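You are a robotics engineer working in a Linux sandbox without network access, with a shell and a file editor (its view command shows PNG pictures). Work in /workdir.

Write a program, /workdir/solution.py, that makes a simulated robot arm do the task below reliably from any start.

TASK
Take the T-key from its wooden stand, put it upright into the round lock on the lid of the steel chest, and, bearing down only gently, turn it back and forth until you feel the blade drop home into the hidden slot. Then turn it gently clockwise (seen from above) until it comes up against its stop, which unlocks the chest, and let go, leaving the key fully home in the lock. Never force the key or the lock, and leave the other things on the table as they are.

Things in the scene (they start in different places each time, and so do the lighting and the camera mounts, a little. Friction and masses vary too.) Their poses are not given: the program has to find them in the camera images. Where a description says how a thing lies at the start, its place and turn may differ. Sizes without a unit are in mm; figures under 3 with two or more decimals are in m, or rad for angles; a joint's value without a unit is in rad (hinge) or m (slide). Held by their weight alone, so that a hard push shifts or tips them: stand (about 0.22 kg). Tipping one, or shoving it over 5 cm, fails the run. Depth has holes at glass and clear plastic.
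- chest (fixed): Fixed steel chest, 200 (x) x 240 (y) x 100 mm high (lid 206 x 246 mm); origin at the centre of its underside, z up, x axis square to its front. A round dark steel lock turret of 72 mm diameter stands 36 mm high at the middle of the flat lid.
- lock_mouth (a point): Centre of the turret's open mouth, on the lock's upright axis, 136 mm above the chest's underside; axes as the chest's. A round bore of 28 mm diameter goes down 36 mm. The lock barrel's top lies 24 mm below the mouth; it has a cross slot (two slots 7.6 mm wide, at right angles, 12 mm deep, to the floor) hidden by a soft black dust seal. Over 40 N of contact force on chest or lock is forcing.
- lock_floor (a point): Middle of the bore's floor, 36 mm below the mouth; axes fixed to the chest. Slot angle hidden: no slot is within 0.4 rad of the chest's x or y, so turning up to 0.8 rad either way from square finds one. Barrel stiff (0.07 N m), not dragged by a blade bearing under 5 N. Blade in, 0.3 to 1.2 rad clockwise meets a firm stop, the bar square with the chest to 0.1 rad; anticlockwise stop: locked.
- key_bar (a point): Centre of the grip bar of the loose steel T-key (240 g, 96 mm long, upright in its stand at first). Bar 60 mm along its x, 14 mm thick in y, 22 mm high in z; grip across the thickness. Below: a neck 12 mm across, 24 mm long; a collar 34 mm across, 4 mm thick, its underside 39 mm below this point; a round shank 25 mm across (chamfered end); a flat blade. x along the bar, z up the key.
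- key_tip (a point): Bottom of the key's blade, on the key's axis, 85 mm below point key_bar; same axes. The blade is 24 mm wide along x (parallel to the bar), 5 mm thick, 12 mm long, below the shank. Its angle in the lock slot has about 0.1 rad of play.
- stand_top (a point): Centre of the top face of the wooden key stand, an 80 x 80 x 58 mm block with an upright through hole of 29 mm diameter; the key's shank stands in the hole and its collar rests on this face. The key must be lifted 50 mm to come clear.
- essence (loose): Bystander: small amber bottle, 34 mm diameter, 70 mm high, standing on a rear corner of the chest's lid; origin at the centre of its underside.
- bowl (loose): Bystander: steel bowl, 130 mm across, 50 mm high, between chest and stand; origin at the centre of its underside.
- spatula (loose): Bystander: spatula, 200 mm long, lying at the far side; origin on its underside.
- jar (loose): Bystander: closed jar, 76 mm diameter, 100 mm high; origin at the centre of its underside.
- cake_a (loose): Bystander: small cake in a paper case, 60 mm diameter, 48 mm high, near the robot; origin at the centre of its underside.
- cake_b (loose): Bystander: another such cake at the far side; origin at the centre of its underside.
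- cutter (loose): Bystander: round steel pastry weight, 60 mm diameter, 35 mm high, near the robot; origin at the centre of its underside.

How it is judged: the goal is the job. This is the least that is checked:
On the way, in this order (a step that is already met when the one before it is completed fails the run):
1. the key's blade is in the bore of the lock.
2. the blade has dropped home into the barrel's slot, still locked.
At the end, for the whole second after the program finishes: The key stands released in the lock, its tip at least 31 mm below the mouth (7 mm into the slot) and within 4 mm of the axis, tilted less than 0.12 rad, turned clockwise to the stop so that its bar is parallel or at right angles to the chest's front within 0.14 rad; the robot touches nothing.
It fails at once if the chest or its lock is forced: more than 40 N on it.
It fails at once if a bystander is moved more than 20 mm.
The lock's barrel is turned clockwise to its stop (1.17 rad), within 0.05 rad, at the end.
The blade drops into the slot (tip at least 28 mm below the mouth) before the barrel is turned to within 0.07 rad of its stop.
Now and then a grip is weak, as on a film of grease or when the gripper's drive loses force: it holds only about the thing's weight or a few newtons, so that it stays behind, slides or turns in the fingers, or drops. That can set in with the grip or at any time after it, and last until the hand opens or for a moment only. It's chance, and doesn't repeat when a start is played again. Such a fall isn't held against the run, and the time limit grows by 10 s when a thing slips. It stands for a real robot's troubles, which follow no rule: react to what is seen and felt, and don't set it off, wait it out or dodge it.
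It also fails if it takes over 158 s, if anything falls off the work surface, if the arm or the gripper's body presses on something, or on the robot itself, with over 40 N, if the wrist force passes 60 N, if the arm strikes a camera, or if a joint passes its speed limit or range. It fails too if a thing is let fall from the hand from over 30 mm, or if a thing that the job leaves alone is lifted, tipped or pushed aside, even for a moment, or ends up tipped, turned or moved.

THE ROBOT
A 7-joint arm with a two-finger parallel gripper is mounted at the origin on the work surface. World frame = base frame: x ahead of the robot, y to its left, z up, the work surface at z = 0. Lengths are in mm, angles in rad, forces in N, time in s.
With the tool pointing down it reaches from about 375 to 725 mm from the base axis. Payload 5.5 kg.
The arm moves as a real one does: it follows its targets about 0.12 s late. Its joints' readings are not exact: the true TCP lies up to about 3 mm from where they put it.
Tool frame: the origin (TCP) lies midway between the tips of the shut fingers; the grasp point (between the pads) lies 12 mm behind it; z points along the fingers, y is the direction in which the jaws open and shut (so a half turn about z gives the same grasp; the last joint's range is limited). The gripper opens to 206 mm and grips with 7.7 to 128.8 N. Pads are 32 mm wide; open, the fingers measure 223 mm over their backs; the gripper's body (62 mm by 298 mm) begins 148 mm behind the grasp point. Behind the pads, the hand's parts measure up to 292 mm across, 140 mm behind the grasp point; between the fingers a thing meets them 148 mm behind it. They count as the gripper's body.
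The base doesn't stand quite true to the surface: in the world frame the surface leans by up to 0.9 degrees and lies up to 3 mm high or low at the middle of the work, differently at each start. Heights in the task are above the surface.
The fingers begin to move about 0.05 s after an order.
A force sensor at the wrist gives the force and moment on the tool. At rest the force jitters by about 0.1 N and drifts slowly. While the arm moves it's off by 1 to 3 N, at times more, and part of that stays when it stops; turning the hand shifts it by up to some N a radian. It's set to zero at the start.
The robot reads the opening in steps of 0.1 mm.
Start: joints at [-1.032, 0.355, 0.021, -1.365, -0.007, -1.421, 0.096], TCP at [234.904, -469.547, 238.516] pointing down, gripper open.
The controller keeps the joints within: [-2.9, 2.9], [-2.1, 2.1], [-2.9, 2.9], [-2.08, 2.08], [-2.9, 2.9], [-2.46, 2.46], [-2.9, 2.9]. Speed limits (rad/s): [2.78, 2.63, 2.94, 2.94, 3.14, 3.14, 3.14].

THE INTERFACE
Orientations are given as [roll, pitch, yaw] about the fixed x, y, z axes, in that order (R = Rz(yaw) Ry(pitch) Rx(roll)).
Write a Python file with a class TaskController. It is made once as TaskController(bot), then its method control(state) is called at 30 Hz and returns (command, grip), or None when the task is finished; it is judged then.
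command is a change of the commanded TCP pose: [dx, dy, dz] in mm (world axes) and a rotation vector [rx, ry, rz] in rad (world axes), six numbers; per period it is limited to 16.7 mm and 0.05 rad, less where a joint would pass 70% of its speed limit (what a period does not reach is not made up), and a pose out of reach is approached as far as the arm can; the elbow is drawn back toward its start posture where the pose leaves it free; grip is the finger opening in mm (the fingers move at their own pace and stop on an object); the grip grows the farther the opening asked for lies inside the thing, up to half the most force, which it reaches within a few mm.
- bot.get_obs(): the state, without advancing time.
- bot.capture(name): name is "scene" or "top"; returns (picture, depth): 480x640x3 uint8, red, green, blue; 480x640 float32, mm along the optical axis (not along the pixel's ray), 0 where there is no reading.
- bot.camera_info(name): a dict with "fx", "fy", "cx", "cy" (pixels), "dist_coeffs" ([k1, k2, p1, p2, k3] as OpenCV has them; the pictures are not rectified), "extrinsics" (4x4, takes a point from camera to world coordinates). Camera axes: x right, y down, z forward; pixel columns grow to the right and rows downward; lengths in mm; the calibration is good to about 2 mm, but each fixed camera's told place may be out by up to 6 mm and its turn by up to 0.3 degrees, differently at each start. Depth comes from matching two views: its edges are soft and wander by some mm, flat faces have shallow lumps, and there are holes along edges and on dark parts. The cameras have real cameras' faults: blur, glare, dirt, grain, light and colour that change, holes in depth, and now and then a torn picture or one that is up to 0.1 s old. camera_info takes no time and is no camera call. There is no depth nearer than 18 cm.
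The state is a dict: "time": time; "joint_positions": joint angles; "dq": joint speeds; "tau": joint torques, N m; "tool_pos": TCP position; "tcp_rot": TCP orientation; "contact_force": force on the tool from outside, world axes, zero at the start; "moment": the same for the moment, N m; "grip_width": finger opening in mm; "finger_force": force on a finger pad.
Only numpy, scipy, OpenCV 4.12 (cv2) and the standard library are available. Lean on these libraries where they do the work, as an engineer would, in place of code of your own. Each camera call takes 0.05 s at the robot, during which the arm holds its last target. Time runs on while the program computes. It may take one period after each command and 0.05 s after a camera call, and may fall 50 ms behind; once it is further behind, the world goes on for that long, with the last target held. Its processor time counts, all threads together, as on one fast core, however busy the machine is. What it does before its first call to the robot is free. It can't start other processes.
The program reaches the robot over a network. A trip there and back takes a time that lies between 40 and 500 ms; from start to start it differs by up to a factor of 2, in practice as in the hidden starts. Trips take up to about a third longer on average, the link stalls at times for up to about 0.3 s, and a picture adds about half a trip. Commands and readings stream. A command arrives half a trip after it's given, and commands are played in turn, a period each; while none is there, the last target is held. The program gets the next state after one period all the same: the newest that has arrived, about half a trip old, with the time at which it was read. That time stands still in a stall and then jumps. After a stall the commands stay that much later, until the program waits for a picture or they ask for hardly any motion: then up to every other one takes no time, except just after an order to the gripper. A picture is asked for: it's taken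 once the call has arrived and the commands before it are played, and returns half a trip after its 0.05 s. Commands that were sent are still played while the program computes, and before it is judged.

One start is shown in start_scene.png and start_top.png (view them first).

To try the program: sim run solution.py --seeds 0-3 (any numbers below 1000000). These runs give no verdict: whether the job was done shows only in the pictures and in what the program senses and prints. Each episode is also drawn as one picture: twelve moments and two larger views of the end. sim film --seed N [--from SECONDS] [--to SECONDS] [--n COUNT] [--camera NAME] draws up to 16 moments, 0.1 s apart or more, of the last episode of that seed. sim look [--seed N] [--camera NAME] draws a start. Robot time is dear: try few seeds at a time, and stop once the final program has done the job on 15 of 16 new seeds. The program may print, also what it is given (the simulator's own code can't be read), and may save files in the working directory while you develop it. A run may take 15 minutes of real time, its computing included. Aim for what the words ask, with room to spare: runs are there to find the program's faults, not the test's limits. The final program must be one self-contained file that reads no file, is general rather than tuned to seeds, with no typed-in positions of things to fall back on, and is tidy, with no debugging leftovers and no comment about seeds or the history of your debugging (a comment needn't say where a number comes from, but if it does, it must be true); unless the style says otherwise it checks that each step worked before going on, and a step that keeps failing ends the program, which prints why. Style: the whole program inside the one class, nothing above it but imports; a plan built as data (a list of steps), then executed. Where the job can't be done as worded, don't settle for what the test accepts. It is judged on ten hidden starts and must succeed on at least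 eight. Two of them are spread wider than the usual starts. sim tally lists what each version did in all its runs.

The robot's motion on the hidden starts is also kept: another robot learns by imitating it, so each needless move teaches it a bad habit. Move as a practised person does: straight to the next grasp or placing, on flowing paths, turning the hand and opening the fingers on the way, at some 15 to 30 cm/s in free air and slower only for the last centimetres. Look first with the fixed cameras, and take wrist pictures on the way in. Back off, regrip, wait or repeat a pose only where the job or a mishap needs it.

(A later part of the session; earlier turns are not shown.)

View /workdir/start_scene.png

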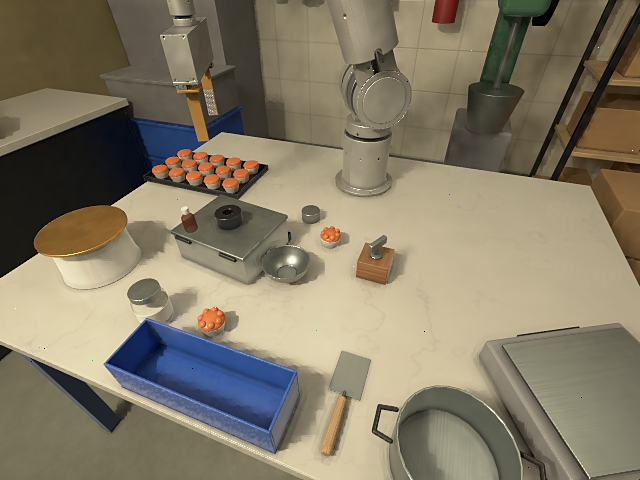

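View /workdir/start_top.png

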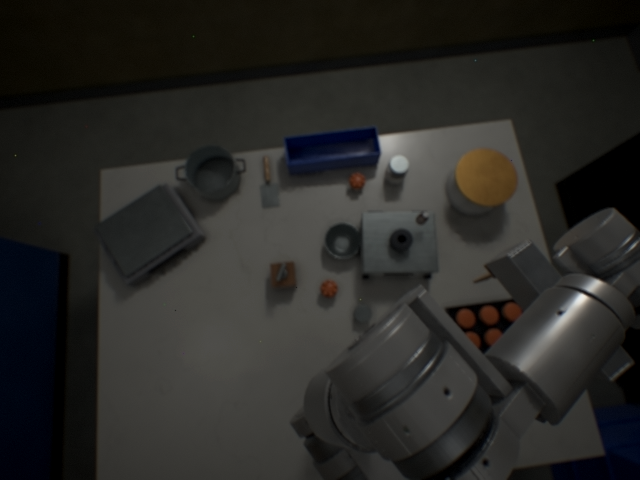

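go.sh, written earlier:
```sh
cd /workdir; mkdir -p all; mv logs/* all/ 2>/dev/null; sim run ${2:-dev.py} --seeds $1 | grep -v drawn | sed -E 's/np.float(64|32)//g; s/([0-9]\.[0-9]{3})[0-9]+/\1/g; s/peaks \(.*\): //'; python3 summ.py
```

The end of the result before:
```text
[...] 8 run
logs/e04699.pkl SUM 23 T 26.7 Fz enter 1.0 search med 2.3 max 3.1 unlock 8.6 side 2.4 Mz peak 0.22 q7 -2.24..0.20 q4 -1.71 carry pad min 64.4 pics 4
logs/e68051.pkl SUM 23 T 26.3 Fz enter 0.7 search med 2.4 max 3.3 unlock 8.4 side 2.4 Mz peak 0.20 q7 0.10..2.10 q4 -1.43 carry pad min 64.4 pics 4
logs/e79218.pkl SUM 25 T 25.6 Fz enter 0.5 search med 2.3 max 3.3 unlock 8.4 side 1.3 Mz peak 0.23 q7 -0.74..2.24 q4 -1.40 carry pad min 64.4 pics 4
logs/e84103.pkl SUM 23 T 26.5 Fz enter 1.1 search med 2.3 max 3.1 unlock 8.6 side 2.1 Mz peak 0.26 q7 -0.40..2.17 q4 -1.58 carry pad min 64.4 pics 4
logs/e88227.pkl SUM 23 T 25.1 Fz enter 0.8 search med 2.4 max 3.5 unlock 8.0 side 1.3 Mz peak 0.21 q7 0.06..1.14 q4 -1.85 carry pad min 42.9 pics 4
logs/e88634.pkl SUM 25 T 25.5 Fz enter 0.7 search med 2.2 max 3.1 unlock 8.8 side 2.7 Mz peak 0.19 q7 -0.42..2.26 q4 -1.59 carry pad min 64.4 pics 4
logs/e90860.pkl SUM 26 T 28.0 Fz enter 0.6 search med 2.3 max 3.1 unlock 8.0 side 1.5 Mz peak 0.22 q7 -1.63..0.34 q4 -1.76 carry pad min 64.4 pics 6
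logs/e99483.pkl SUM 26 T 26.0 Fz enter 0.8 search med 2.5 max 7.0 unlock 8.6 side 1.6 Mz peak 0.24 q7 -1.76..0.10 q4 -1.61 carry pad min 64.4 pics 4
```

```bash
cd /workdir && cat -n solution.py | sed -n 1,420p
```

```bash
cd /workdir && cat -n solution.py | sed -n '421,$p'; cat dev.py devlog.py go.sh summ.py
```

```text
     1	import cv2
     2	import numpy as np
     3	from scipy import ndimage
     4	from scipy.spatial import ConvexHull
     5	from scipy.spatial.transform import Rotation
     6	
     7	
     8	class TaskController:
     9	    """Takes the T-key from its stand, feels it into the chest's lock and unlocks the chest.
    10	
    11	    Poses are [x, y, z, yaw] of the TCP in the table frame: the world frame levelled to the
    12	    work surface. What the camera sees differs from what the joints report by self.bias,
    13	    which is measured by looking at the fingers.
    14	
    15	    The arm is too stiff and its readings come too late to control a force of a few newtons,
    16	    so the grip limits the force: near the lock the key is held so lightly that it slides in
    17	    the fingers, and on the barrel it bears with just its own weight.
    18	    """
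    19	
    20	    DT = 1 / 30
    21	    MAX_MOVE, MAX_TURN = 14.0, 0.042    # per period
    22	    TRIES = 4                       # setbacks in one step that end the program
    23	
    24	    # Heights above the surface and sizes, mm.
    25	    LID, MOUTH, STAND, BAR_IN_STAND, TALLEST = 100.0, 136.0, 58.0, 97.0, 170.0
    26	    BAR_TO_TIP, BAR_THICKNESS, BLADE_LENGTH = 85.0, 14.0, 12.0
    27	    BARREL_DEPTH, FLOOR_DEPTH = 24.0, 36.0
    28	    GRASP_DEPTH = 21.0              # the finger tips reach this far below the bar's centre
    29	    TURNING_HEIGHT = 177.0          # finger tips here span the bar before and after it drops, clear of the collar
    30	    HOVER = 33.0                    # the tip over the mouth: more than the key can have slid in the fingers
    31	    NEAREST = 415.0                 # paths keep this far from the base axis
    32	
    33	    # Finger openings, mm. A pad presses with about 37 N per mm inside the bar.
    34	    WIDE, OPEN, LOOSE, SLACK, LIGHT, FIRM = 60.0, 44.0, 15.7, 14.6, 13.91, 10.0
    35	
    36	    # Angles anticlockwise from square with the chest, rad.
    37	    NO_SLOT, LAST_SLOT = 0.22, 1.26
    38	
    39	    SENSOR_TO_SHANK = 0.36          # m
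    40	    TOO_HARD = 20.0                 # N
    41	
    42	    # The part of the table that is searched, and the cell size of its map.
    43	    MAP_ORIGIN, MAP_SHAPE, CELL = np.array([200.0, -560.0]), (320, 560), 2.0
    44	
    45	    def __init__(self, bot):
    46	        self.bot = bot
    47	        self.camera = bot.camera_info("scene")
    48	        self.rays = self._pixel_rays()
    49	        self.state = bot.get_obs()
    50	        self.lean, self.origin, self.lean_share = Rotation.identity(), np.zeros(3), 0.0
    51	        self.target = np.zeros(4)
    52	        self._take_pose()
    53	        self.grip = float(self.state["grip_width"])
    54	
    55	        self.bias = np.zeros(3)
    56	        self.sightings = []         # the chest's [x, y, yaw] in each picture so far
    57	        self.key_in_lock = self.stop_felt = False
    58	        self.turn_rate = 0.0
    59	
    60	        # A step returns None when it has worked, or else what went wrong and the step to go on from.
    61	        self.plan = [
    62	            ("survey", self._survey),
    63	            ("find key", self._find_key),
    64	            ("reach", self._reach),
    65	            ("grasp", self._grasp),
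    66	            ("carry", self._carry),
    67	            ("aim", self._aim),
    68	            ("enter", self._enter),
    69	            ("search", self._search),
    70	            ("unlock", self._unlock),
    71	            ("let go", self._let_go),
    72	            ("check", self._check),
    73	        ]
    74	        self.setbacks = {name: 0 for name, _ in self.plan}
    75	        self.program = self._execute()
    76	
    77	    def control(self, state):
    78	        self.state = state
    79	        if next(self.program, "finished") == "finished":
    80	            return None
    81	        self.lean_share = min(self.lean_share + self.DT, 1.0)
    82	        pos = self.lean.apply(self.target[:3]) + self.origin
    83	        rot = (Rotation.from_rotvec(self.lean.as_rotvec() * self.lean_share)
    84	               * Rotation.from_euler("xyz", [np.pi, 0.0, self.target[3]]))
    85	        move, turn = pos - self.sent_pos, (rot * self.sent_rot.inv()).as_rotvec()
    86	        move *= self.MAX_MOVE / max(np.linalg.norm(move), self.MAX_MOVE)
    87	        turn *= self.MAX_TURN / max(np.linalg.norm(turn), self.MAX_TURN)
    88	        self.sent_pos, self.sent_rot = self.sent_pos + move, Rotation.from_rotvec(turn) * self.sent_rot
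    89	        return np.r_[move, turn], self.grip
    90	
    91	    def _execute(self):
    92	        names, index = [name for name, _ in self.plan], 0
    93	        while index < len(self.plan):
    94	            self.step, action = self.plan[index]
    95	            setback = yield from action()
    96	            if setback is None:
    97	                index += 1
    98	                continue
    99	            why, resume = setback
   100	            self.setbacks[self.step] += 1
   101	            print(f"{self.state['time']:.1f} s, {self.step}: {why}")
   102	            if resume is None or self.setbacks[self.step] >= self.TRIES:
   103	                print(f"Giving up at '{self.step}': {why}")
   104	                return
   105	            index = names.index(resume)
   106	        print("The chest is unlocked and the key is home.")
   107	
   108	    # ------------------------------------------------------------------ the steps
   109	
   110	    def _survey(self):
   111	        """Finds the work surface and the chest."""
   112	        picture, self.depth = self.bot.capture("scene")
   113	        self.state, self.gradients = self.bot.get_obs(), self._gradients(picture)
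   114	        self._level(self.depth)
   115	        self._take_pose()
   116	        chest = self._find_chest(self._cloud(self.depth))
   117	        if chest is None:
   118	            return "no chest in sight", "survey"
   119	        self._fit_chest(*chest, reach=6)
   120	        yield from ()
   121	
   122	    def _find_key(self):
   123	        """Finds the key in the latest picture, in the lock or in its stand."""
   124	        key = self._key_in_the_lock()
   125	        self.key_in_lock = key is not None
   126	        key = key or self._key_in_the_stand()
   127	        if key is None:
   128	            yield from self._look()
   129	            return "no upright key in sight", "find key"
   130	        self.bar, self.bar_yaw = key
   131	
   132	    def _reach(self):
   133	        """Brings the open hand over the key, and sees there where the fingers really are."""
   134	        if self.key_in_lock:
   135	            # The key may lean in the bore; fingers closing on the lock's axis stand it up.
   136	            self.grip, self.bar = self.WIDE, np.r_[self.mouth[:2], self.TURNING_HEIGHT + self.GRASP_DEPTH]
   137	            yaw = self.square + 0.5 + self._wrap(self.bar_yaw - self.square - 0.5, np.pi)
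   138	        else:
   139	            self.grip, yaw = self.OPEN, self._easy_yaw(self.bar_yaw, self.bar, 0.3)
   140	        above = self.bar - self.bias + [0, 0, 50]
   141	        way = above[:2] - self.target[:2]
   142	        legs = [([*above[:2], above[2] + 8, yaw], 170), ([*above, yaw], 40)]
   143	        if np.linalg.norm(way) > 70:
   144	            clear = max(self.TALLEST + 40, above[2])
   145	            legs.insert(0, ([*(above[:2] - 45 * way / np.linalg.norm(way)), clear, yaw], 280))
   146	        yield from self._glide(legs)
   147	        pose = yield from self._look(0.15)
   148	        hand = self._find_hand(pose[:3] + self.bias, yaw, self.grip, 13)
   149	        key = (self.bar, yaw) if self.key_in_lock else self._fit_standing_key(self.bar[:2], self.bar[2])
   150	        if key is None or hand is None:
   151	            return "the key or the fingers are not where they should be", "find key"
   152	        self.bias, self.bar = hand - pose[:3], key[0]
   153	        self.bar_yaw = yaw + self._wrap(key[1] - yaw, np.pi)
   154	        print("DBG bias", self.bias, self.bar, self.bar_yaw - yaw)
   155	
   156	    def _grasp(self):
   157	        """Takes the bar across its thickness."""
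   158	        grasp = np.r_[self.bar - self.bias - [0, 0, self.GRASP_DEPTH], self.bar_yaw]
   159	        yield from self._glide([(grasp + [0, 0, 35, 0], 120), (grasp, 120)], blend=0.4)
   160	        if self.key_in_lock:
   161	            return (yield from self._take_up_in_lock())
   162	        for self.grip in np.linspace(32, self.FIRM, 10):
   163	            yield
   164	        for _ in range(45):
   165	            if self.state["finger_force"] > 40 and self._holding():
   166	                return None
   167	            yield
   168	        return "no firm grip on the bar", "let go"
   169	
   170	    def _take_up_in_lock(self):
   171	        """Closes the fingers slowly on a key that stands in the lock, yielding to it."""
   172	        yield from self._wait(0.6)
   173	        self.zero, self.recentre = self._wrench(), np.zeros(3)
   174	        self.square += np.pi / 2 * np.floor((self.bar_yaw - self.square + 0.3) / (np.pi / 2))
   175	        for self.grip in np.r_[np.linspace(self.WIDE, 24, 20), np.linspace(24, self.SLACK, 30), [self.SLACK] * 30]:
   176	            self._comply()
   177	            yield
   178	        return "the key is in the lock already", "search"
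   179	
   180	    def _carry(self):
   181	        """Lifts the key out and arcs over to the lock, turning it square with the chest on the way."""
   182	        start, lock = self.target.copy(), self.mouth - self.bias
   183	        # The blade has most room across its thickness, so that is turned along the line of sight.
   184	        view = self.eye - self.mouth
   185	        broadside = self._easy_yaw(np.arctan2(view[1], view[0]) + np.pi / 2, lock, 0.5)
   186	        self.square = broadside - self._wrap(broadside - self.chest_yaw, np.pi / 2)
   187	        yaw = np.clip(broadside, self.square - self.NO_SLOT, self.square + self.NO_SLOT)
   188	        self.tip_to_tcp = start[2] - (self.bar[2] - self.BAR_TO_TIP)
   189	        high, hover = self.tip_to_tcp + self.TALLEST + 35, self.tip_to_tcp + self.MOUTH + self.HOVER
   190	        way = lock[:2] - start[:2]
   191	        legs = [([*start[:2], self.tip_to_tcp + 125, start[3]], 200),
   192	                ([*(start[:2] + 0.35 * way), high, start[3] + 0.35 * (yaw - start[3])], 280),
   193	                ([*(lock[:2] - 25 * way / np.linalg.norm(way)), high, yaw], 280),
   194	                ([*lock[:2], hover + 10, yaw], 120),
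   195	                ([*lock[:2], hover, yaw], 22)]
   196	        if not (yield from self._glide(legs, as_long_as=self._holding)):
   197	            return "the key has slipped out", "let go"
   198	        self.tip_height, self.tip_height_doubt, self.zero = self.MOUTH + self.HOVER, 2.5, None
   199	
   200	    def _aim(self):
   201	        """Sees the key and the lock in one picture, and works out where the hand has to go."""
   202	        pose = yield from self._look(0.2)
   203	        hand = self._find_hand(pose[:3] + self.bias, pose[3], self.BAR_THICKNESS, 9, with_key=True)
   204	        tip = None if hand is None else self._find_held_key(hand, pose[3])
   205	        in_fingers = tip is not None and tip[2] + self.BAR_TO_TIP + 7 > hand[2]
   206	        if not self._holding() and (self.grip == self.FIRM or not in_fingers):
   207	            return "the key has slipped out", "let go"
   208	        if tip is None:
   209	            return "the key can't be made out in the hand", "aim"
   210	        # The height that is known by travel or touch sharpens the camera's weak sense of distance.
   211	        ray = (tip - self.eye) / np.linalg.norm(tip - self.eye)
   212	        surprise = self.tip_height - tip[2]
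   213	        print("DBG aim hand", hand - pose[:3], "tip-hand", self._turned(tip - hand, -pose[3]), "tip", tip - self.mouth, "surprise", surprise, "settle", pose - self.target)
   214	        self.tip_along_bar = self._turned(tip - hand, -pose[3])[0]
   215	        if abs(surprise) < 6:
   216	            tip = tip + ray * surprise / ray[2] / (1 + (self.tip_height_doubt / ray[2] / 2.0) ** 2)
   217	        self.at_mouth = pose[:3] + self.mouth - tip
   218	        self.at_mouth[:2] += ray[:2] * (0, 0, 2.5, -2.5)[self.setbacks["enter"]]
   219	
   220	    def _enter(self):
   221	        """Lowers the lightly held key through the mouth until its shank is well inside the bore."""
   222	        top_speed, inside = 9.0, self.BLADE_LENGTH + 5
   223	        if -3 < self.at_mouth[2] - self.target[2] < inside:
   224	            self.grip, top_speed, lifted = self.FIRM, 5.0, self.at_mouth[2] + 8
   225	            yield from self._glide([([*self.target[:2], lifted, self.target[3]], 30)], blend=0.4)
   226	            yield from self._wait(0.6)
   227	        aside, shares = self.at_mouth[:2] - self.target[:2], iter(np.hanning(16) / np.hanning(16).sum())
   228	        readings, pressed, speed = [], [], 0.0
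   229	        for _ in range(round(15 / self.DT)):
   230	            depth, reached = self.at_mouth[2] - self.target[2], self.at_mouth[2] - self._pose()[2]
   231	            if self.zero is None or reached < -4:
   232	                readings.append(self._wrench())
   233	                self.zero = np.median(readings[-8:], 0)
   234	            load = self._comply()
   235	            pressed = pressed + [reached] if load[2] > (1.7 if pressed else 2.0) else []
   236	            if (pressed[0] if pressed else reached) > inside:
   237	                break
   238	            if not self._holding():
   239	                # The hand stays as it is: only the fingers keep a key on the rim from toppling.
   240	                self.tip_height, self.tip_height_doubt = self.MOUTH, 2.5
   241	                return "the key has slipped", "aim"
   242	            if len(pressed) > 40 or load[2] > self.TOO_HARD:
   243	                self.tip_height, self.tip_height_doubt = self.MOUTH - self.BLADE_LENGTH * (pressed[0] > 6), 1.0
   244	                self.target[2] += 4.0 * (load[2] > self.TOO_HARD)
   245	                return "the key stands on the rim", "aim"
   246	            self.grip = self.FIRM if depth < -4 else self.LIGHT
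   247	            wanted = np.interp(depth, [-24, -5, 15, self.BARREL_DEPTH - 3, self.BARREL_DEPTH - 2],
   248	                               [65, top_speed, top_speed, 4, 0])
   249	            speed = 0.0 if pressed else min(wanted, speed + 150 * self.DT)
   250	            self.target[:3] += np.r_[aside * next(shares, 0.0), -speed * self.DT]
   251	            yield
   252	        else:
   253	            return "the key does not go down", "let go"
   254	        print("DBG in", reached, depth, pressed[:1], self.target[:2] - self.at_mouth[:2], load)
   255	        turning_height = self.tip_to_tcp + self.GRASP_DEPTH - self.BAR_TO_TIP + self.TURNING_HEIGHT
   256	        self.recentre = self._turned([self.tip_along_bar, 0, turning_height - self.target[2]], self.target[3])
   257	        # A shank that rubs on one side has the bore's clearance on the other.
   258	        side = np.linalg.norm(load[:2])
   259	        if side > 0.4:
   260	            self.recentre[:2] += 1.3 * load[:2] / side
   261	
   262	    def _search(self):
   263	        """Lets the key rest on the barrel and turns it anticlockwise until the blade is felt to catch.
   264	
   265	        If it does not, the way back is part of the search: the unlocking turn finds out.
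   266	        """
   267	        self.grip, self.stop_felt, torques = self.SLACK, False, []
   268	        wobble = 1.2 * (self.setbacks["unlock"] > 0)
   269	        yield from self._wait(0.1)
   270	        while self.target[3] - self.square < self.LAST_SLOT - 0.03:
   271	            load = self._comply()
   272	            torques.append(load[3])
   273	            if (load[2] > self.TOO_HARD and len(torques) > 30) or len(torques) * self.DT > 12:
   274	                return "the key jams", "let go"
   275	            if len(torques) > 20 and np.median(torques[-5:]) < min(np.median(torques[-30:-5]) - 0.04, -0.015):
   276	                break
   277	            phase = 2 * np.pi * len(torques) * self.DT
   278	            self.target[:2] += wobble * 2 * np.pi * self.DT * np.array([np.cos(phase), np.sin(phase)])
   279	            self._twist(np.interp(self.target[3] - self.square, [0.15, 0.3], [0.55, 0.33]), load)
   280	            yield
   281	        print("DBG forth", self._pose()[3] - self.square, self.target[3] - self.square)
   282	
   283	    def _unlock(self):
   284	        """Turns clockwise, ever more slowly, until the torque rises at the stop."""
   285	        # The loose fingers let the key tilt as the arm wanders, and run a little ahead of it.
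   286	        self.grip, ahead = self.LOOSE, 0.025
   287	        torques, pads, turning = [], [], []
   288	        for _ in range(round(20 / self.DT)):
   289	            load = self._comply()
   290	            angle, reached = self.target[3] - self.square + ahead, self._pose()[3] - self.square + ahead
   291	            # Side loads add the shank's friction to the barrel's own resistance.
   292	            torques.append(load[3] - 0.01 * np.linalg.norm(load[:2]))
   293	            pads.append(self.state["finger_force"])
   294	            if load[2] > self.TOO_HARD or abs(self.state["grip_width"] - self.LOOSE) > 2:
   295	                return "the key does not follow the fingers", "let go"
   296	            if 0 < reached < 0.5 and np.median(pads[-7:]) > 1.0 and np.median(torques[-7:]) > 0.025:
   297	                turning.append(torques[-1])
   298	            if reached < 0.03 and len(turning) < 10:
   299	                return "the blade has not dropped in", "search"
   300	            if np.median(torques[-3:]) > (0.2 if reached > -0.03 else np.median(turning) + 0.05):
   301	                break
   302	            if reached < -0.16:
   303	                return "no stop was felt", "let go"
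   304	            self._twist(-np.clip(0.02 + 1.6 * (angle + 0.05), 0.02, 0.4), load)
   305	            yield
   306	        else:
   307	            return "the key jams", "let go"
   308	        print("DBG stop", reached, angle, np.median(turning))
   309	        self.target[3] = self._pose()[3]
   310	        if reached > 0.06:
   311	            return "the barrel sticks short of its stop", "let go"
   312	        self.stop_felt = True
   313	
   314	    def _let_go(self):
   315	        """Opens the hand and takes it up out of the camera's way."""
   316	        self.grip, self.turn_rate = self.OPEN, 0.0
   317	        yield from self._wait(0.3)
   318	        over_lock = np.linalg.norm(self.target[:2] - self.mouth[:2]) < 60
   319	        clear = self.MOUTH + 110 if over_lock else self.BAR_IN_STAND + 50
   320	        if self.target[2] < clear:
   321	            yield from self._glide([([*self.target[:2], clear, self.target[3]], 150)], blend=0.4)
   322	
   323	    def _check(self):
   324	        """Makes sure that the key stands home in the lock, square with the chest."""
   325	        for _ in range(2):
   326	            yield from self._look(0.0 if self.stop_felt else 0.5)
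   327	            key = self._key_in_the_lock()
   328	            if key is not None:
   329	                bar, askew = key[0], self._wrap(key[1] - self.chest_yaw, np.pi / 2)
   330	                home = self.MOUTH - self.FLOOR_DEPTH + self.BAR_TO_TIP
   331	                print("DBG check", bar - [*self.mouth[:2], home], askew)
   332	                if self.stop_felt and np.linalg.norm(bar - [*self.mouth[:2], home]) < 10 and abs(askew) < 0.25:
   333	                    return None
   334	            if not self.stop_felt:
   335	                break
   336	        self.stop_felt = False
   337	        return "the key is not turned home in the lock", "find key"
   338	
   339	    # ------------------------------------------------------------------ motion and touch
   340	
   341	    def _pose(self):
   342	        """The measured TCP pose."""
   343	        pos = self.lean.inv().apply(self.state["tool_pos"] - self.origin)
   344	        axis = (self.lean.inv() * Rotation.from_euler("xyz", self.state["tcp_rot"])).apply([1, 0, 0])
   345	        return np.r_[pos, self.target[3] + self._wrap(np.arctan2(axis[1], axis[0]) - self.target[3], 2 * np.pi)]
   346	
   347	    def _take_pose(self):
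   348	        """Takes the pose that the resting arm has as the commanded one."""
   349	        self.target = self._pose()
   350	        self.sent_pos = np.array(self.state["tool_pos"], float)
   351	        self.sent_rot = Rotation.from_euler("xyz", self.state["tcp_rot"])
   352	
   353	    @staticmethod
   354	    def _wrap(angle, period):
   355	        return (angle + period / 2) % period - period / 2
   356	
   357	    @staticmethod
   358	    def _turned(vectors, yaw):
   359	        return Rotation.from_euler("z", yaw).apply(vectors)
   360	
   361	    def _easy_yaw(self, yaw, place, ahead):
   362	        """That yaw or its opposite, whichever leaves the wrist mid-range after turning on by ahead."""
   363	        middle = np.arctan2(place[1], place[0]) - ahead
   364	        return middle + self._wrap(yaw - middle, np.pi)
   365	
   366	    def _holding(self):
   367	        return abs(self.state["grip_width"] - self.BAR_THICKNESS) < 2 and self.state["finger_force"] > 0.2
   368	
   369	    def _wrench(self):
   370	        return np.r_[self.state["contact_force"], self.state["moment"]]
   371	
   372	    def _wait(self, seconds):
   373	        for _ in range(round(seconds / self.DT)):
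   374	            yield
   375	
   376	    def _glide(self, legs, blend=0.6, as_long_as=lambda: True):
   377	        """Follows (pose, speed) legs as one smooth path. Brakes and returns False if as_long_as fails."""
   378	        poses, times = [self.target.copy()], [0.0]
   379	        for pose, speed in legs:
   380	            change = np.asarray(pose, float) - poses[-1]
   381	            poses.append(poses[-1] + change)
   382	            times.append(times[-1] + max(np.linalg.norm(change[:3]) / speed, abs(change[3]) / 1.1, self.DT))
   383	        window = np.hanning(round(blend / self.DT) + 2)[1:-1]
   384	        clock = np.arange(1, times[-1] / self.DT + len(window)) * self.DT
   385	        path = np.transpose([np.interp(clock, times, axis) for axis in np.transpose(poses)])
   386	        nearest = np.interp(clock, times, np.minimum(np.linalg.norm(np.array(poses)[:, :2], axis=1), self.NEAREST))
   387	        path[:, :2] *= np.maximum(nearest / np.linalg.norm(path[:, :2], axis=1), 1)[:, None]
   388	        recent, going = [poses[0]] * len(window), True
   389	        for pose in path:
   390	            going = going and as_long_as()
   391	            recent = recent[1:] + [pose if going else recent[-1]]
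   392	            self.target = np.average(recent, 0, window)
   393	            yield
   394	            if not going and recent[0] is recent[-1]:
   395	                break
   396	        return going
   397	
   398	    def _comply(self):
   399	        """Gives way to sideways forces. Returns the force on the key and the torque about its axis."""
   400	        wrench = self._wrench() - self.zero
   401	        # The moments tell the sideways force much more finely than the force readings do.
   402	        self.felt = load = np.array([-wrench[4] / self.SENSOR_TO_SHANK, wrench[3] / self.SENSOR_TO_SHANK, wrench[2], wrench[5]])
   403	        side = np.linalg.norm(load[:2])
   404	        if side > 0.5:
   405	            self.target[:2] += load[:2] / side * min(side - 0.5, 3.0) * self.DT
   406	        return load
   407	
   408	    def _twist(self, rate, load):
   409	        """One period of turning, held back while the key binds. The slack hand centres on the bar meanwhile."""
   410	        rate *= np.interp(np.linalg.norm(load[:2]), [4, 7], [1, 0])
   411	        self.turn_rate += np.clip(rate - self.turn_rate, -1.5 * self.DT, 1.5 * self.DT)
   412	        slide = np.clip(3 * self.recentre, -20, 20) * self.DT
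   413	        self.recentre -= slide
   414	        self.target += np.r_[slide, self.turn_rate * self.DT]
   415	
   416	    # ------------------------------------------------------------------ camera geometry
   417	
   418	    def _look(self, settle=0.0):
   419	        """Takes a picture, again if the chest seems to have moved in it. Returns the hand's pose."""
   420	        yield from self._wait(settle)
```

```text
   421	        for _ in range(3):
   422	            picture, self.depth = self.bot.capture("scene")
   423	            self.state, self.gradients = self.bot.get_obs(), self._gradients(picture)
   424	            if self._fit_chest(self.mouth, self.chest_yaw, reach=3) < 2.0:
   425	                break
   426	        pose = self._pose()
   427	        if settle and (abs(pose - self.target) > [5, 5, 5, 0.02]).any():
   428	            self._take_pose()
   429	        return pose
   430	
   431	    def _pixel_rays(self):
   432	        c = self.camera
   433	        matrix = np.array([[c["fx"], 0, c["cx"]], [0, c["fy"], c["cy"]], [0, 0, 1]])
   434	        pixels = np.stack(np.meshgrid(np.arange(640.0), np.arange(480.0)), -1)
   435	        flat = cv2.undistortPoints(pixels.reshape(-1, 1, 2), matrix, np.asarray(c["dist_coeffs"], float))
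   436	        return np.dstack([flat.reshape(480, 640, 2), np.ones((480, 640))])
   437	
   438	    def _cloud(self, depth):
   439	        return (self.rays[depth > 0] * depth[depth > 0, None]) @ self.view.T + self.eye
   440	
   441	    def _project(self, points):
   442	        c = self.camera
   443	        local = (np.asarray(points) - self.eye) @ self.view
   444	        flat = local[..., :2] / local[..., 2:]
   445	        r2 = (flat ** 2).sum(-1, keepdims=True)
   446	        k = c["dist_coeffs"]
   447	        return flat * (1 + r2 * (k[0] + r2 * (k[1] + r2 * k[4]))) * [c["fx"], c["fy"]] + [c["cx"], c["cy"]]
   448	
   449	    def _shifted(self, point, shift, normal=(0, 0, 1)):
   450	        """Moves a point within the plane with that normal, so that its image moves by shift."""
   451	        jacobian = (self._project(point + np.eye(3)) - self._project(point)).T
   452	        return point + np.linalg.solve(np.vstack([jacobian, normal]), np.r_[shift, 0.0])
   453	
   454	    def _pixels(self, length, place):
   455	        return length * self.camera["fx"] / ((place - self.eye) @ self.view[:, 2])
   456	
   457	    def _level(self, depth):
   458	        """Fits the work surface and makes it the plane z = 0 of the table frame."""
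   459	        extrinsics = np.asarray(self.camera["extrinsics"])
   460	        self.view, self.eye = extrinsics[:3, :3], extrinsics[:3, 3]
   461	        points = self._cloud(depth)[::3]
   462	        points = points[(abs(points - [515, 0, 0]) < [265, 420, 35]).all(1)]
   463	        terms = np.c_[points[:, :2], np.ones(len(points))]
   464	        plane = np.array([0, 0, np.median(points[:, 2])])
   465	        for tolerance in (15, 8, 5, 4, 4):
   466	            near = abs(terms @ plane - points[:, 2]) < tolerance
   467	            plane = np.linalg.lstsq(terms[near], points[near, 2], rcond=None)[0]
   468	        self.lean = Rotation.from_rotvec([plane[1], -plane[0], 0])
   469	        self.origin = np.array([0, 0, plane[2]])
   470	        self.view = self.lean.inv().as_matrix() @ self.view
   471	        self.eye = self.lean.inv().apply(self.eye - self.origin)
   472	
   473	    # ------------------------------------------------------------------ top views from depth
   474	
   475	    def _map(self, points, height, tolerance):
   476	        """A top view of where there is surface at that height."""
   477	        cells = np.round((points[abs(points[:, 2] - height) < tolerance, :2] - self.MAP_ORIGIN) / self.CELL)
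   478	        cells = cells[((cells >= 0) & (cells < self.MAP_SHAPE)).all(1)].astype(int)
   479	        grid = np.zeros(self.MAP_SHAPE, np.float32)
   480	        grid[cells[:, 0], cells[:, 1]] = 1
   481	        return cv2.morphologyEx(grid, cv2.MORPH_CLOSE, np.ones((3, 3)))
   482	
   483	    def _ring(self, grid, inner, outer):
   484	        """How much of a ring around each cell is filled."""
   485	        n = int(outer / self.CELL)
   486	        radius = np.hypot(*np.mgrid[-n:n + 1, -n:n + 1]) * self.CELL
   487	        kernel = ((radius >= inner) & (radius <= outer)).astype(np.float32)
   488	        return cv2.filter2D(grid, -1, kernel / kernel.sum(), borderType=cv2.BORDER_CONSTANT).clip(0, 1)
   489	
   490	    def _peak(self, score):
   491	        cell = np.unravel_index(score.argmax(), score.shape)
   492	        return self.MAP_ORIGIN + np.array(cell) * self.CELL, score.max()
   493	
   494	    # ------------------------------------------------------------------ shapes, as corners of convex solids
   495	
   496	    @staticmethod
   497	    def _box(x, y, low, high):
   498	        return np.array([[i * x, j * y, z] for i in (-1, 1) for j in (-1, 1) for z in (low, high)], float)
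   499	
   500	    @staticmethod
   501	    def _cylinder(radius, low, high):
   502	        angles = np.linspace(0, 2 * np.pi, 32, endpoint=False)
   503	        rim = radius * np.c_[np.cos(angles), np.sin(angles)]
   504	        return np.c_[np.vstack([rim, rim]), np.repeat([low, high], len(rim))]
   505	
   506	    def _key_solids(self, bar, yaw, tilt=0.0):
   507	        """Bar, neck, collar, shank and blade, a little undersize where edges are rounded."""
   508	        parts = [self._box(29.3, 6.4, -10.4, 10.4), self._cylinder(6, -35, -11), self._cylinder(16.7, -39, -35),
   509	                 self._cylinder(12.5, -71, -39), self._box(12, 2.5, -85, -73)]
   510	        rotation = Rotation.from_euler("yz", [tilt, yaw])
   511	        return [rotation.apply(part) + bar for part in parts]
   512	
   513	    def _finger_solids(self, tcp, yaw, opening):
   514	        """The lower ends of the tapered fingers, the one nearer to the camera first."""
   515	        finger = np.array([[x, opening / 2 + (7.5 + 0.06 * z if back else 1.2), z]
   516	                           for x in (-15.4, 15.4) for back in (False, True) for z in (0, 70)])
   517	        pair = [self._turned(finger * [1, side, 1], yaw) + tcp for side in (-1, 1)]
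   518	        return sorted(pair, key=lambda solid: np.linalg.norm(solid.mean(0) - self.eye))
   519	
   520	    # ------------------------------------------------------------------ fitting shapes to the picture
   521	
   522	    def _outlines(self, solids):
   523	        """Image points and normals on the visible outline of each solid, given front to back."""
   524	        outlines, in_front = [], []
   525	        for solid in solids:
   526	            hull = cv2.convexHull(self._project(solid).astype(np.float32))
   527	            corners = np.vstack([hull[:, 0], hull[:1, 0]])
   528	            along = np.r_[0, np.cumsum(np.linalg.norm(np.diff(corners, axis=0), axis=1))]
   529	            marks = np.arange(0, along[-1], 0.8)
   530	            points = np.stack([np.interp(marks, along, axis) for axis in corners.T], 1)
   531	            tangents = np.roll(points, -1, 0) - np.roll(points, 1, 0)
   532	            normals = tangents[:, ::-1] * [1, -1] / np.linalg.norm(tangents, axis=1, keepdims=True)
   533	            seen = [all(cv2.pointPolygonTest(other, point, True) < -0.7 for other in in_front)
   534	                    for point in points.tolist()]
   535	            outlines.append(np.c_[points, normals][seen])
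   536	            in_front.append(hull)
   537	        return outlines
   538	
   539	    def _hand_outlines(self, tcp, yaw, opening, key=()):
   540	        """The outlines of the fingers' ends, and those of the key's solids between them."""
   541	        hand = [self._turned(box, yaw) + tcp for box in (self._box(31, 149, 160, 260), self._box(18, 40, 60, 160))]
   542	        near, far = self._finger_solids(tcp, yaw, opening)
   543	        outlines = self._outlines([*hand, near, *key[:1], far, *key[1:]])[2:]
   544	        fingers = [outlines.pop(0), outlines.pop(min(len(key), 1))]
   545	        return fingers, outlines
   546	
   547	    @staticmethod
   548	    def _gradients(picture):
   549	        smooth = cv2.GaussianBlur(np.sqrt(picture.astype(np.float32) + 8), (0, 0), 0.7)
   550	        return cv2.Sobel(smooth, -1, 1, 0, ksize=1), cv2.Sobel(smooth, -1, 0, 1, ksize=1)
   551	
   552	    def _match(self, outlines, reach):
   553	        """The strength of the best edges within reach of the outlines, and the image shift to them."""
   554	        outline, best = np.vstack(outlines).astype(np.float32), np.zeros(2)
   555	        if len(outline) < 10:
   556	            return 0.0, best
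   557	        for span, pitch in ((reach, 0.7), (0.4, 0.1)):
   558	            steps = np.arange(-round(span / pitch), round(span / pitch) + 1) * pitch
   559	            shifts = best + np.stack(np.meshgrid(steps, steps), -1).reshape(-1, 2)
   560	            at = (outline[None, :, :2] + shifts[:, None]).astype(np.float32)
   561	            across = sum(cv2.remap(gradient, at, None, cv2.INTER_CUBIC) * outline[:, 2 + axis, None]
   562	                         for axis, gradient in enumerate(self.gradients))
   563	            strength = np.sqrt(np.linalg.norm(cv2.blur(across, (5, 1)), axis=2) + 0.3).mean(1)
   564	            best = shifts[strength.argmax()]
   565	        return strength.max(), best
   566	
   567	    def _range_error(self, solids):
   568	        """How much farther away the solids are seen than drawn; None if the depth does not show them."""
   569	        corners = self._project(np.vstack(solids))
   570	        low, high = corners.min(0).astype(int).clip(0), corners.max(0).astype(int).clip(1) + 2
   571	        window = np.s_[low[1]:high[1], low[0]:high[0]]
   572	        rays, depth = self.rays[window] @ self.view.T, self.depth[window]
   573	        drawn = np.full(depth.shape, 1e4, np.float32)
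   574	        for solid in solids:
   575	            faces = ConvexHull(solid).equations
   576	            facing = rays @ faces[:, :3].T
   577	            reach = -(faces[:, :3] @ self.eye + faces[:, 3]) / facing
   578	            enter = np.where(facing < 0, reach, 0).max(2)
   579	            hit = enter < np.where(facing > 0, reach, np.inf).min(2)
   580	            drawn[hit] = np.minimum(drawn, enter)[hit]
   581	        errors, valid = depth - drawn, (depth > 0) & (drawn < 1e4)
   582	        agree = valid & (abs(errors) < 20)
   583	        if agree.sum() < max(10, 0.4 * (valid & (errors > -20)).sum()):
   584	            return None
   585	        flat = errors[agree & (cv2.morphologyEx(drawn, cv2.MORPH_GRADIENT, np.ones((3, 3))) < 12)]
   586	        return np.median(flat) * len(flat) / (len(flat) + 15) if len(flat) else 0.0
   587	
   588	    # ------------------------------------------------------------------ finding things
   589	
   590	    def _find_chest(self, points):
   591	        """Roughly the lock's mouth and the chest's yaw, or None."""
   592	        lid, turret = self._map(points, self.LID, 7), self._map(points, self.MOUTH, 9)
   593	        spot, score = self._peak(self._ring(turret, 12, 36) * self._ring(lid, 45, 95))
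   594	        if score < 0.08:
   595	            return None
   596	        mouth = np.r_[spot, self.MOUTH]
   597	        top = points[(abs(points[:, 2] - self.LID) < 6) & (np.linalg.norm(points - mouth, axis=1) < 175)] - mouth
   598	        yaws = np.arange(-np.pi / 2, np.pi / 2, 0.02)
   599	        inside = [(abs(self._turned(top, -yaw)[:, :2]) < [103, 123]).all(1).mean() for yaw in yaws]
   600	        return mouth, yaws[ndimage.gaussian_filter1d(inside, 2, mode="wrap").argmax()]
   601	
   602	    def _fit_chest(self, mouth, yaw, reach):
   603	        """Adds a sighting of the turret and the lid. Returns how far it lies from the others, in mm."""
   604	        first, rise = mouth, self.MOUTH - self.LID
   605	        for span in (reach, 0):
   606	            solids = [self._cylinder(14, 0, 0) + mouth, self._cylinder(35.7, -rise, 0) + mouth]
   607	            mouth = self._shifted(mouth, self._match(self._outlines(solids), span)[1])
   608	        lid = self._box(102.5, 122.5, -rise, -rise)
   609	        for turns in (np.arange(-3, 4) * 0.025, np.arange(-2, 3) * 0.007):
   610	            yaw = max(yaw + turns, key=lambda a: self._match(self._outlines([self._turned(lid, a) + mouth]), 0)[0])
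   611	        self.sightings.append([*mouth[:2], yaw])
   612	        x, y, self.chest_yaw = np.median(self.sightings, 0)
   613	        self.mouth = np.array([x, y, self.MOUTH])
   614	        return np.linalg.norm(mouth - first)
   615	
   616	    def _key_in_the_stand(self):
   617	        points = self._cloud(self.depth)
   618	        bar = self._map(points, self.BAR_IN_STAND + 8, 9)
   619	        score = self._ring(self._map(points, self.STAND, 7), 15, 42) * np.sqrt(self._ring(bar, 0, 28).clip(0, 0.3))
   620	        score *= (1 - self._ring(self._map(points, 90, 50), 60, 75)) * (1 - self._ring(bar, 36, 50))
   621	        spot, score = self._peak(score)
   622	        return self._fit_standing_key(spot, self.BAR_IN_STAND) if score > 0.12 else None
   623	
   624	    def _key_in_the_lock(self):
   625	        """The key on the barrel or home, whichever the depth bears out better; or None."""
   626	        found = []
   627	        for depth in (self.BARREL_DEPTH, self.FLOOR_DEPTH):
   628	            key = self._fit_standing_key(self.mouth[:2], self.MOUTH - depth + self.BAR_TO_TIP)
   629	            error = key and self._range_error(self._key_solids(*key)[:1])
   630	            if error is not None:
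   631	                print("DBG lock", depth, error, key[0] - self.mouth)
   632	                found.append((abs(error), key))
   633	        return min(found, key=lambda fit: fit[0])[1] if found else None
   634	
   635	    def _fit_standing_key(self, spot, height):
   636	        """The centre and yaw of the bar of an upright key near that spot and height, or None."""
   637	        points = self._cloud(self.depth)
   638	        points = points[abs(points[:, 2] - height - 5) < 11, :2]
   639	        top = points[np.linalg.norm(points - spot, axis=1) < 45]
   640	        if len(top) < 15:
   641	            return None
   642	        length = np.linalg.eigh(np.cov(top.T))[1][:, 1]
   643	        bar, fits = np.r_[(top.mean(0) + spot) / 2, height], []
   644	        for yaw in np.arctan2(length[1], length[0]) + np.arange(-0.24, 0.25, 0.04):
   645	            fits.append((*self._match(self._outlines(self._key_solids(bar, yaw)[:3]), 3), yaw))
   646	        _, shift, yaw = max(fits, key=lambda fit: fit[0])
   647	        return self._shifted(bar, shift), yaw
   648	
   649	    def _find_hand(self, tcp, yaw, opening, doubt, with_key=False):
   650	        """Where the TCP is seen, within doubt mm of a guess, or None."""
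   651	        ray = (tcp - self.eye) / np.linalg.norm(tcp - self.eye)
   652	        for reach in (doubt, 2):
   653	            key = self._key_solids(tcp + [0, 0, self.GRASP_DEPTH], yaw) if with_key else ()
   654	            fingers, held = self._hand_outlines(tcp, yaw, opening, key)
   655	            outlines = fingers + held if reach == doubt else fingers
   656	            tcp = self._shifted(tcp, self._match(outlines, self._pixels(reach, tcp))[1], ray)
   657	        error = self._range_error(self._finger_solids(tcp, yaw, opening))
   658	        if error is None:
   659	            return None
   660	        # Depth errors that the chest shares must not come between the hand and the lock.
   661	        rise = self.MOUTH - self.LID
   662	        error -= self._range_error([self._cylinder(36, -rise, 0) + self.mouth,
   663	                                    self._cylinder(90, -rise - 10, -rise) + self.mouth]) or 0.0
   664	        return tcp + ray * error / (ray @ self.view[:, 2])
   665	
   666	    def _find_held_key(self, hand, yaw):
   667	        """The tip of the key between the fingers, where it may have slid or swung; or None."""
   668	        across = self._turned([0, 1, 0], yaw)
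   669	
   670	        def fit(bar, tilt, reach):
   671	            outlines = self._hand_outlines(hand, yaw, self.BAR_THICKNESS, self._key_solids(bar, yaw, tilt))[1]
   672	            strength, shift = self._match(outlines, self._pixels(reach, bar))
   673	            return strength, self._shifted(bar, shift, across), tilt
   674	
   675	        gripped = hand + [0, 0, self.GRASP_DEPTH]
   676	        as_gripped = fit(fit(gripped, 0.0, 7)[1], 0.0, 1)
   677	        _, bar, tilt = max((fit(gripped - [0, 0, 10], tilt, 21) for tilt in np.arange(-3, 4) * 0.12),
   678	                           key=lambda result: result[0])
   679	        slipped = max((fit(bar, tilt + change, 4) for change in (-0.06, -0.03, 0, 0.03, 0.06)),
   680	                      key=lambda result: result[0])
   681	        print("DBG key", as_gripped[0], slipped[0], slipped[2], slipped[1] - as_gripped[1])
   682	        _, bar, tilt = slipped if slipped[0] > 1.04 * as_gripped[0] else as_gripped
   683	        solids = self._key_solids(bar, yaw, tilt)
   684	        error = self._range_error(solids[2:4])
   685	        print("DBG key range", error)
   686	        return None if error is None else bar - Rotation.from_euler("yz", [tilt, yaw]).apply([0, 0, self.BAR_TO_TIP])
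import sys; sys.path.insert(0,'/workdir')
import solution, devlog
TaskController=devlog.logged(solution.TaskController)
import numpy as np, pickle
np.set_printoptions(precision=2,suppress=True,linewidth=200)
class Spy:
    def __init__(s,bot): s.bot=bot; s.pics=[]; s.c=None
    def get_obs(s): return s.bot.get_obs()
    def camera_info(s,n): return s.bot.camera_info(n)
    def capture(s,n):
        im,de=s.bot.capture(n); s.pics.append((s.c.step,n,im,de,s.c.target.copy(),s.bot.get_obs())); return im,de
def logged(Base):
    class T(Base):
        def __init__(s,bot):
            s.spy=Spy(bot); s.spy.c=s; s.log=[]; s.step=""; Base.__init__(s,s.spy)
        def dump(s):
            i=int(abs(s.camera['extrinsics'][0,3])*1000)%100000
            v={k:x for k,x in s.__dict__.items() if isinstance(x,(float,int,np.ndarray,np.floating)) and k!='rays'}
            pickle.dump(dict(log=s.log,pics=s.spy.pics,info=s.camera,v=v,lean=s.lean),open('/workdir/logs/e%05d.pkl'%i,'wb')); print('log',i)
        def control(s,st):
            try: r=Base.control(s,st)
            except Exception: s.dump(); raise
            if r is None: s.dump()
            else: s.log.append((s.step,s.target.copy(),s.sent_pos,s.grip,st,s._pose(),getattr(s,'felt',np.zeros(4)).copy()))
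            return r
    return T
cd /workdir; mkdir -p all; mv logs/* all/ 2>/dev/null; sim run ${2:-dev.py} --seeds $1 | grep -v drawn | sed -E 's/np.float(64|32)//g; s/([0-9]\.[0-9]{3})[0-9]+/\1/g; s/peaks \(.*\): //'; python3 summ.py
from plot import *
import glob
for f in sorted(glob.glob('logs/e*.pkl')):
    d,a=load(f); fe=np.array([l[6] for l in d['log']]); tag=np.array(a['tag']); S=lambda n,j:(fe[tag==n,j] if (tag==n).any() else np.zeros(1))
    i=np.where(tag=='let go')[0]; z=d['v'].get('zero',np.zeros(6))
    W=np.c_[a['F'],a['M']]-z; u=(np.arange(len(tag))>np.where(tag=='enter')[0][-1]) if (tag=='enter').any() else tag==''; sd=np.hypot(W[:,3],W[:,4])/.36; Sx=(np.abs(W[:,2])+3.7*sd+np.abs(W[:,5])/.012)[u]
    print(f,'SUM %.0f'%(Sx.max() if len(Sx) else 0),'T %.1f'%a['t'][-1],'Fz enter %.1f search med %.1f max %.1f unlock %.1f'%(S('enter',2).max(),np.median(S('search',2)),S('search',2).max(),S('unlock',2).max()),'side %.1f'%np.hypot(fe[:,0],fe[:,1]).max(),'Mz peak %.2f'%(a['M'][i,2].max()-z[5] if len(i) else 0),'q7 %.2f..%.2f q4 %.2f'%(a['q'][:,6].min(),a['q'][:,6].max(),a['q'][:,3].min()),'carry pad min %.1f'%(a['ff'][tag=='carry'].min() if (tag=='carry').any() else -1),'pics',len(d['pics']))
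```

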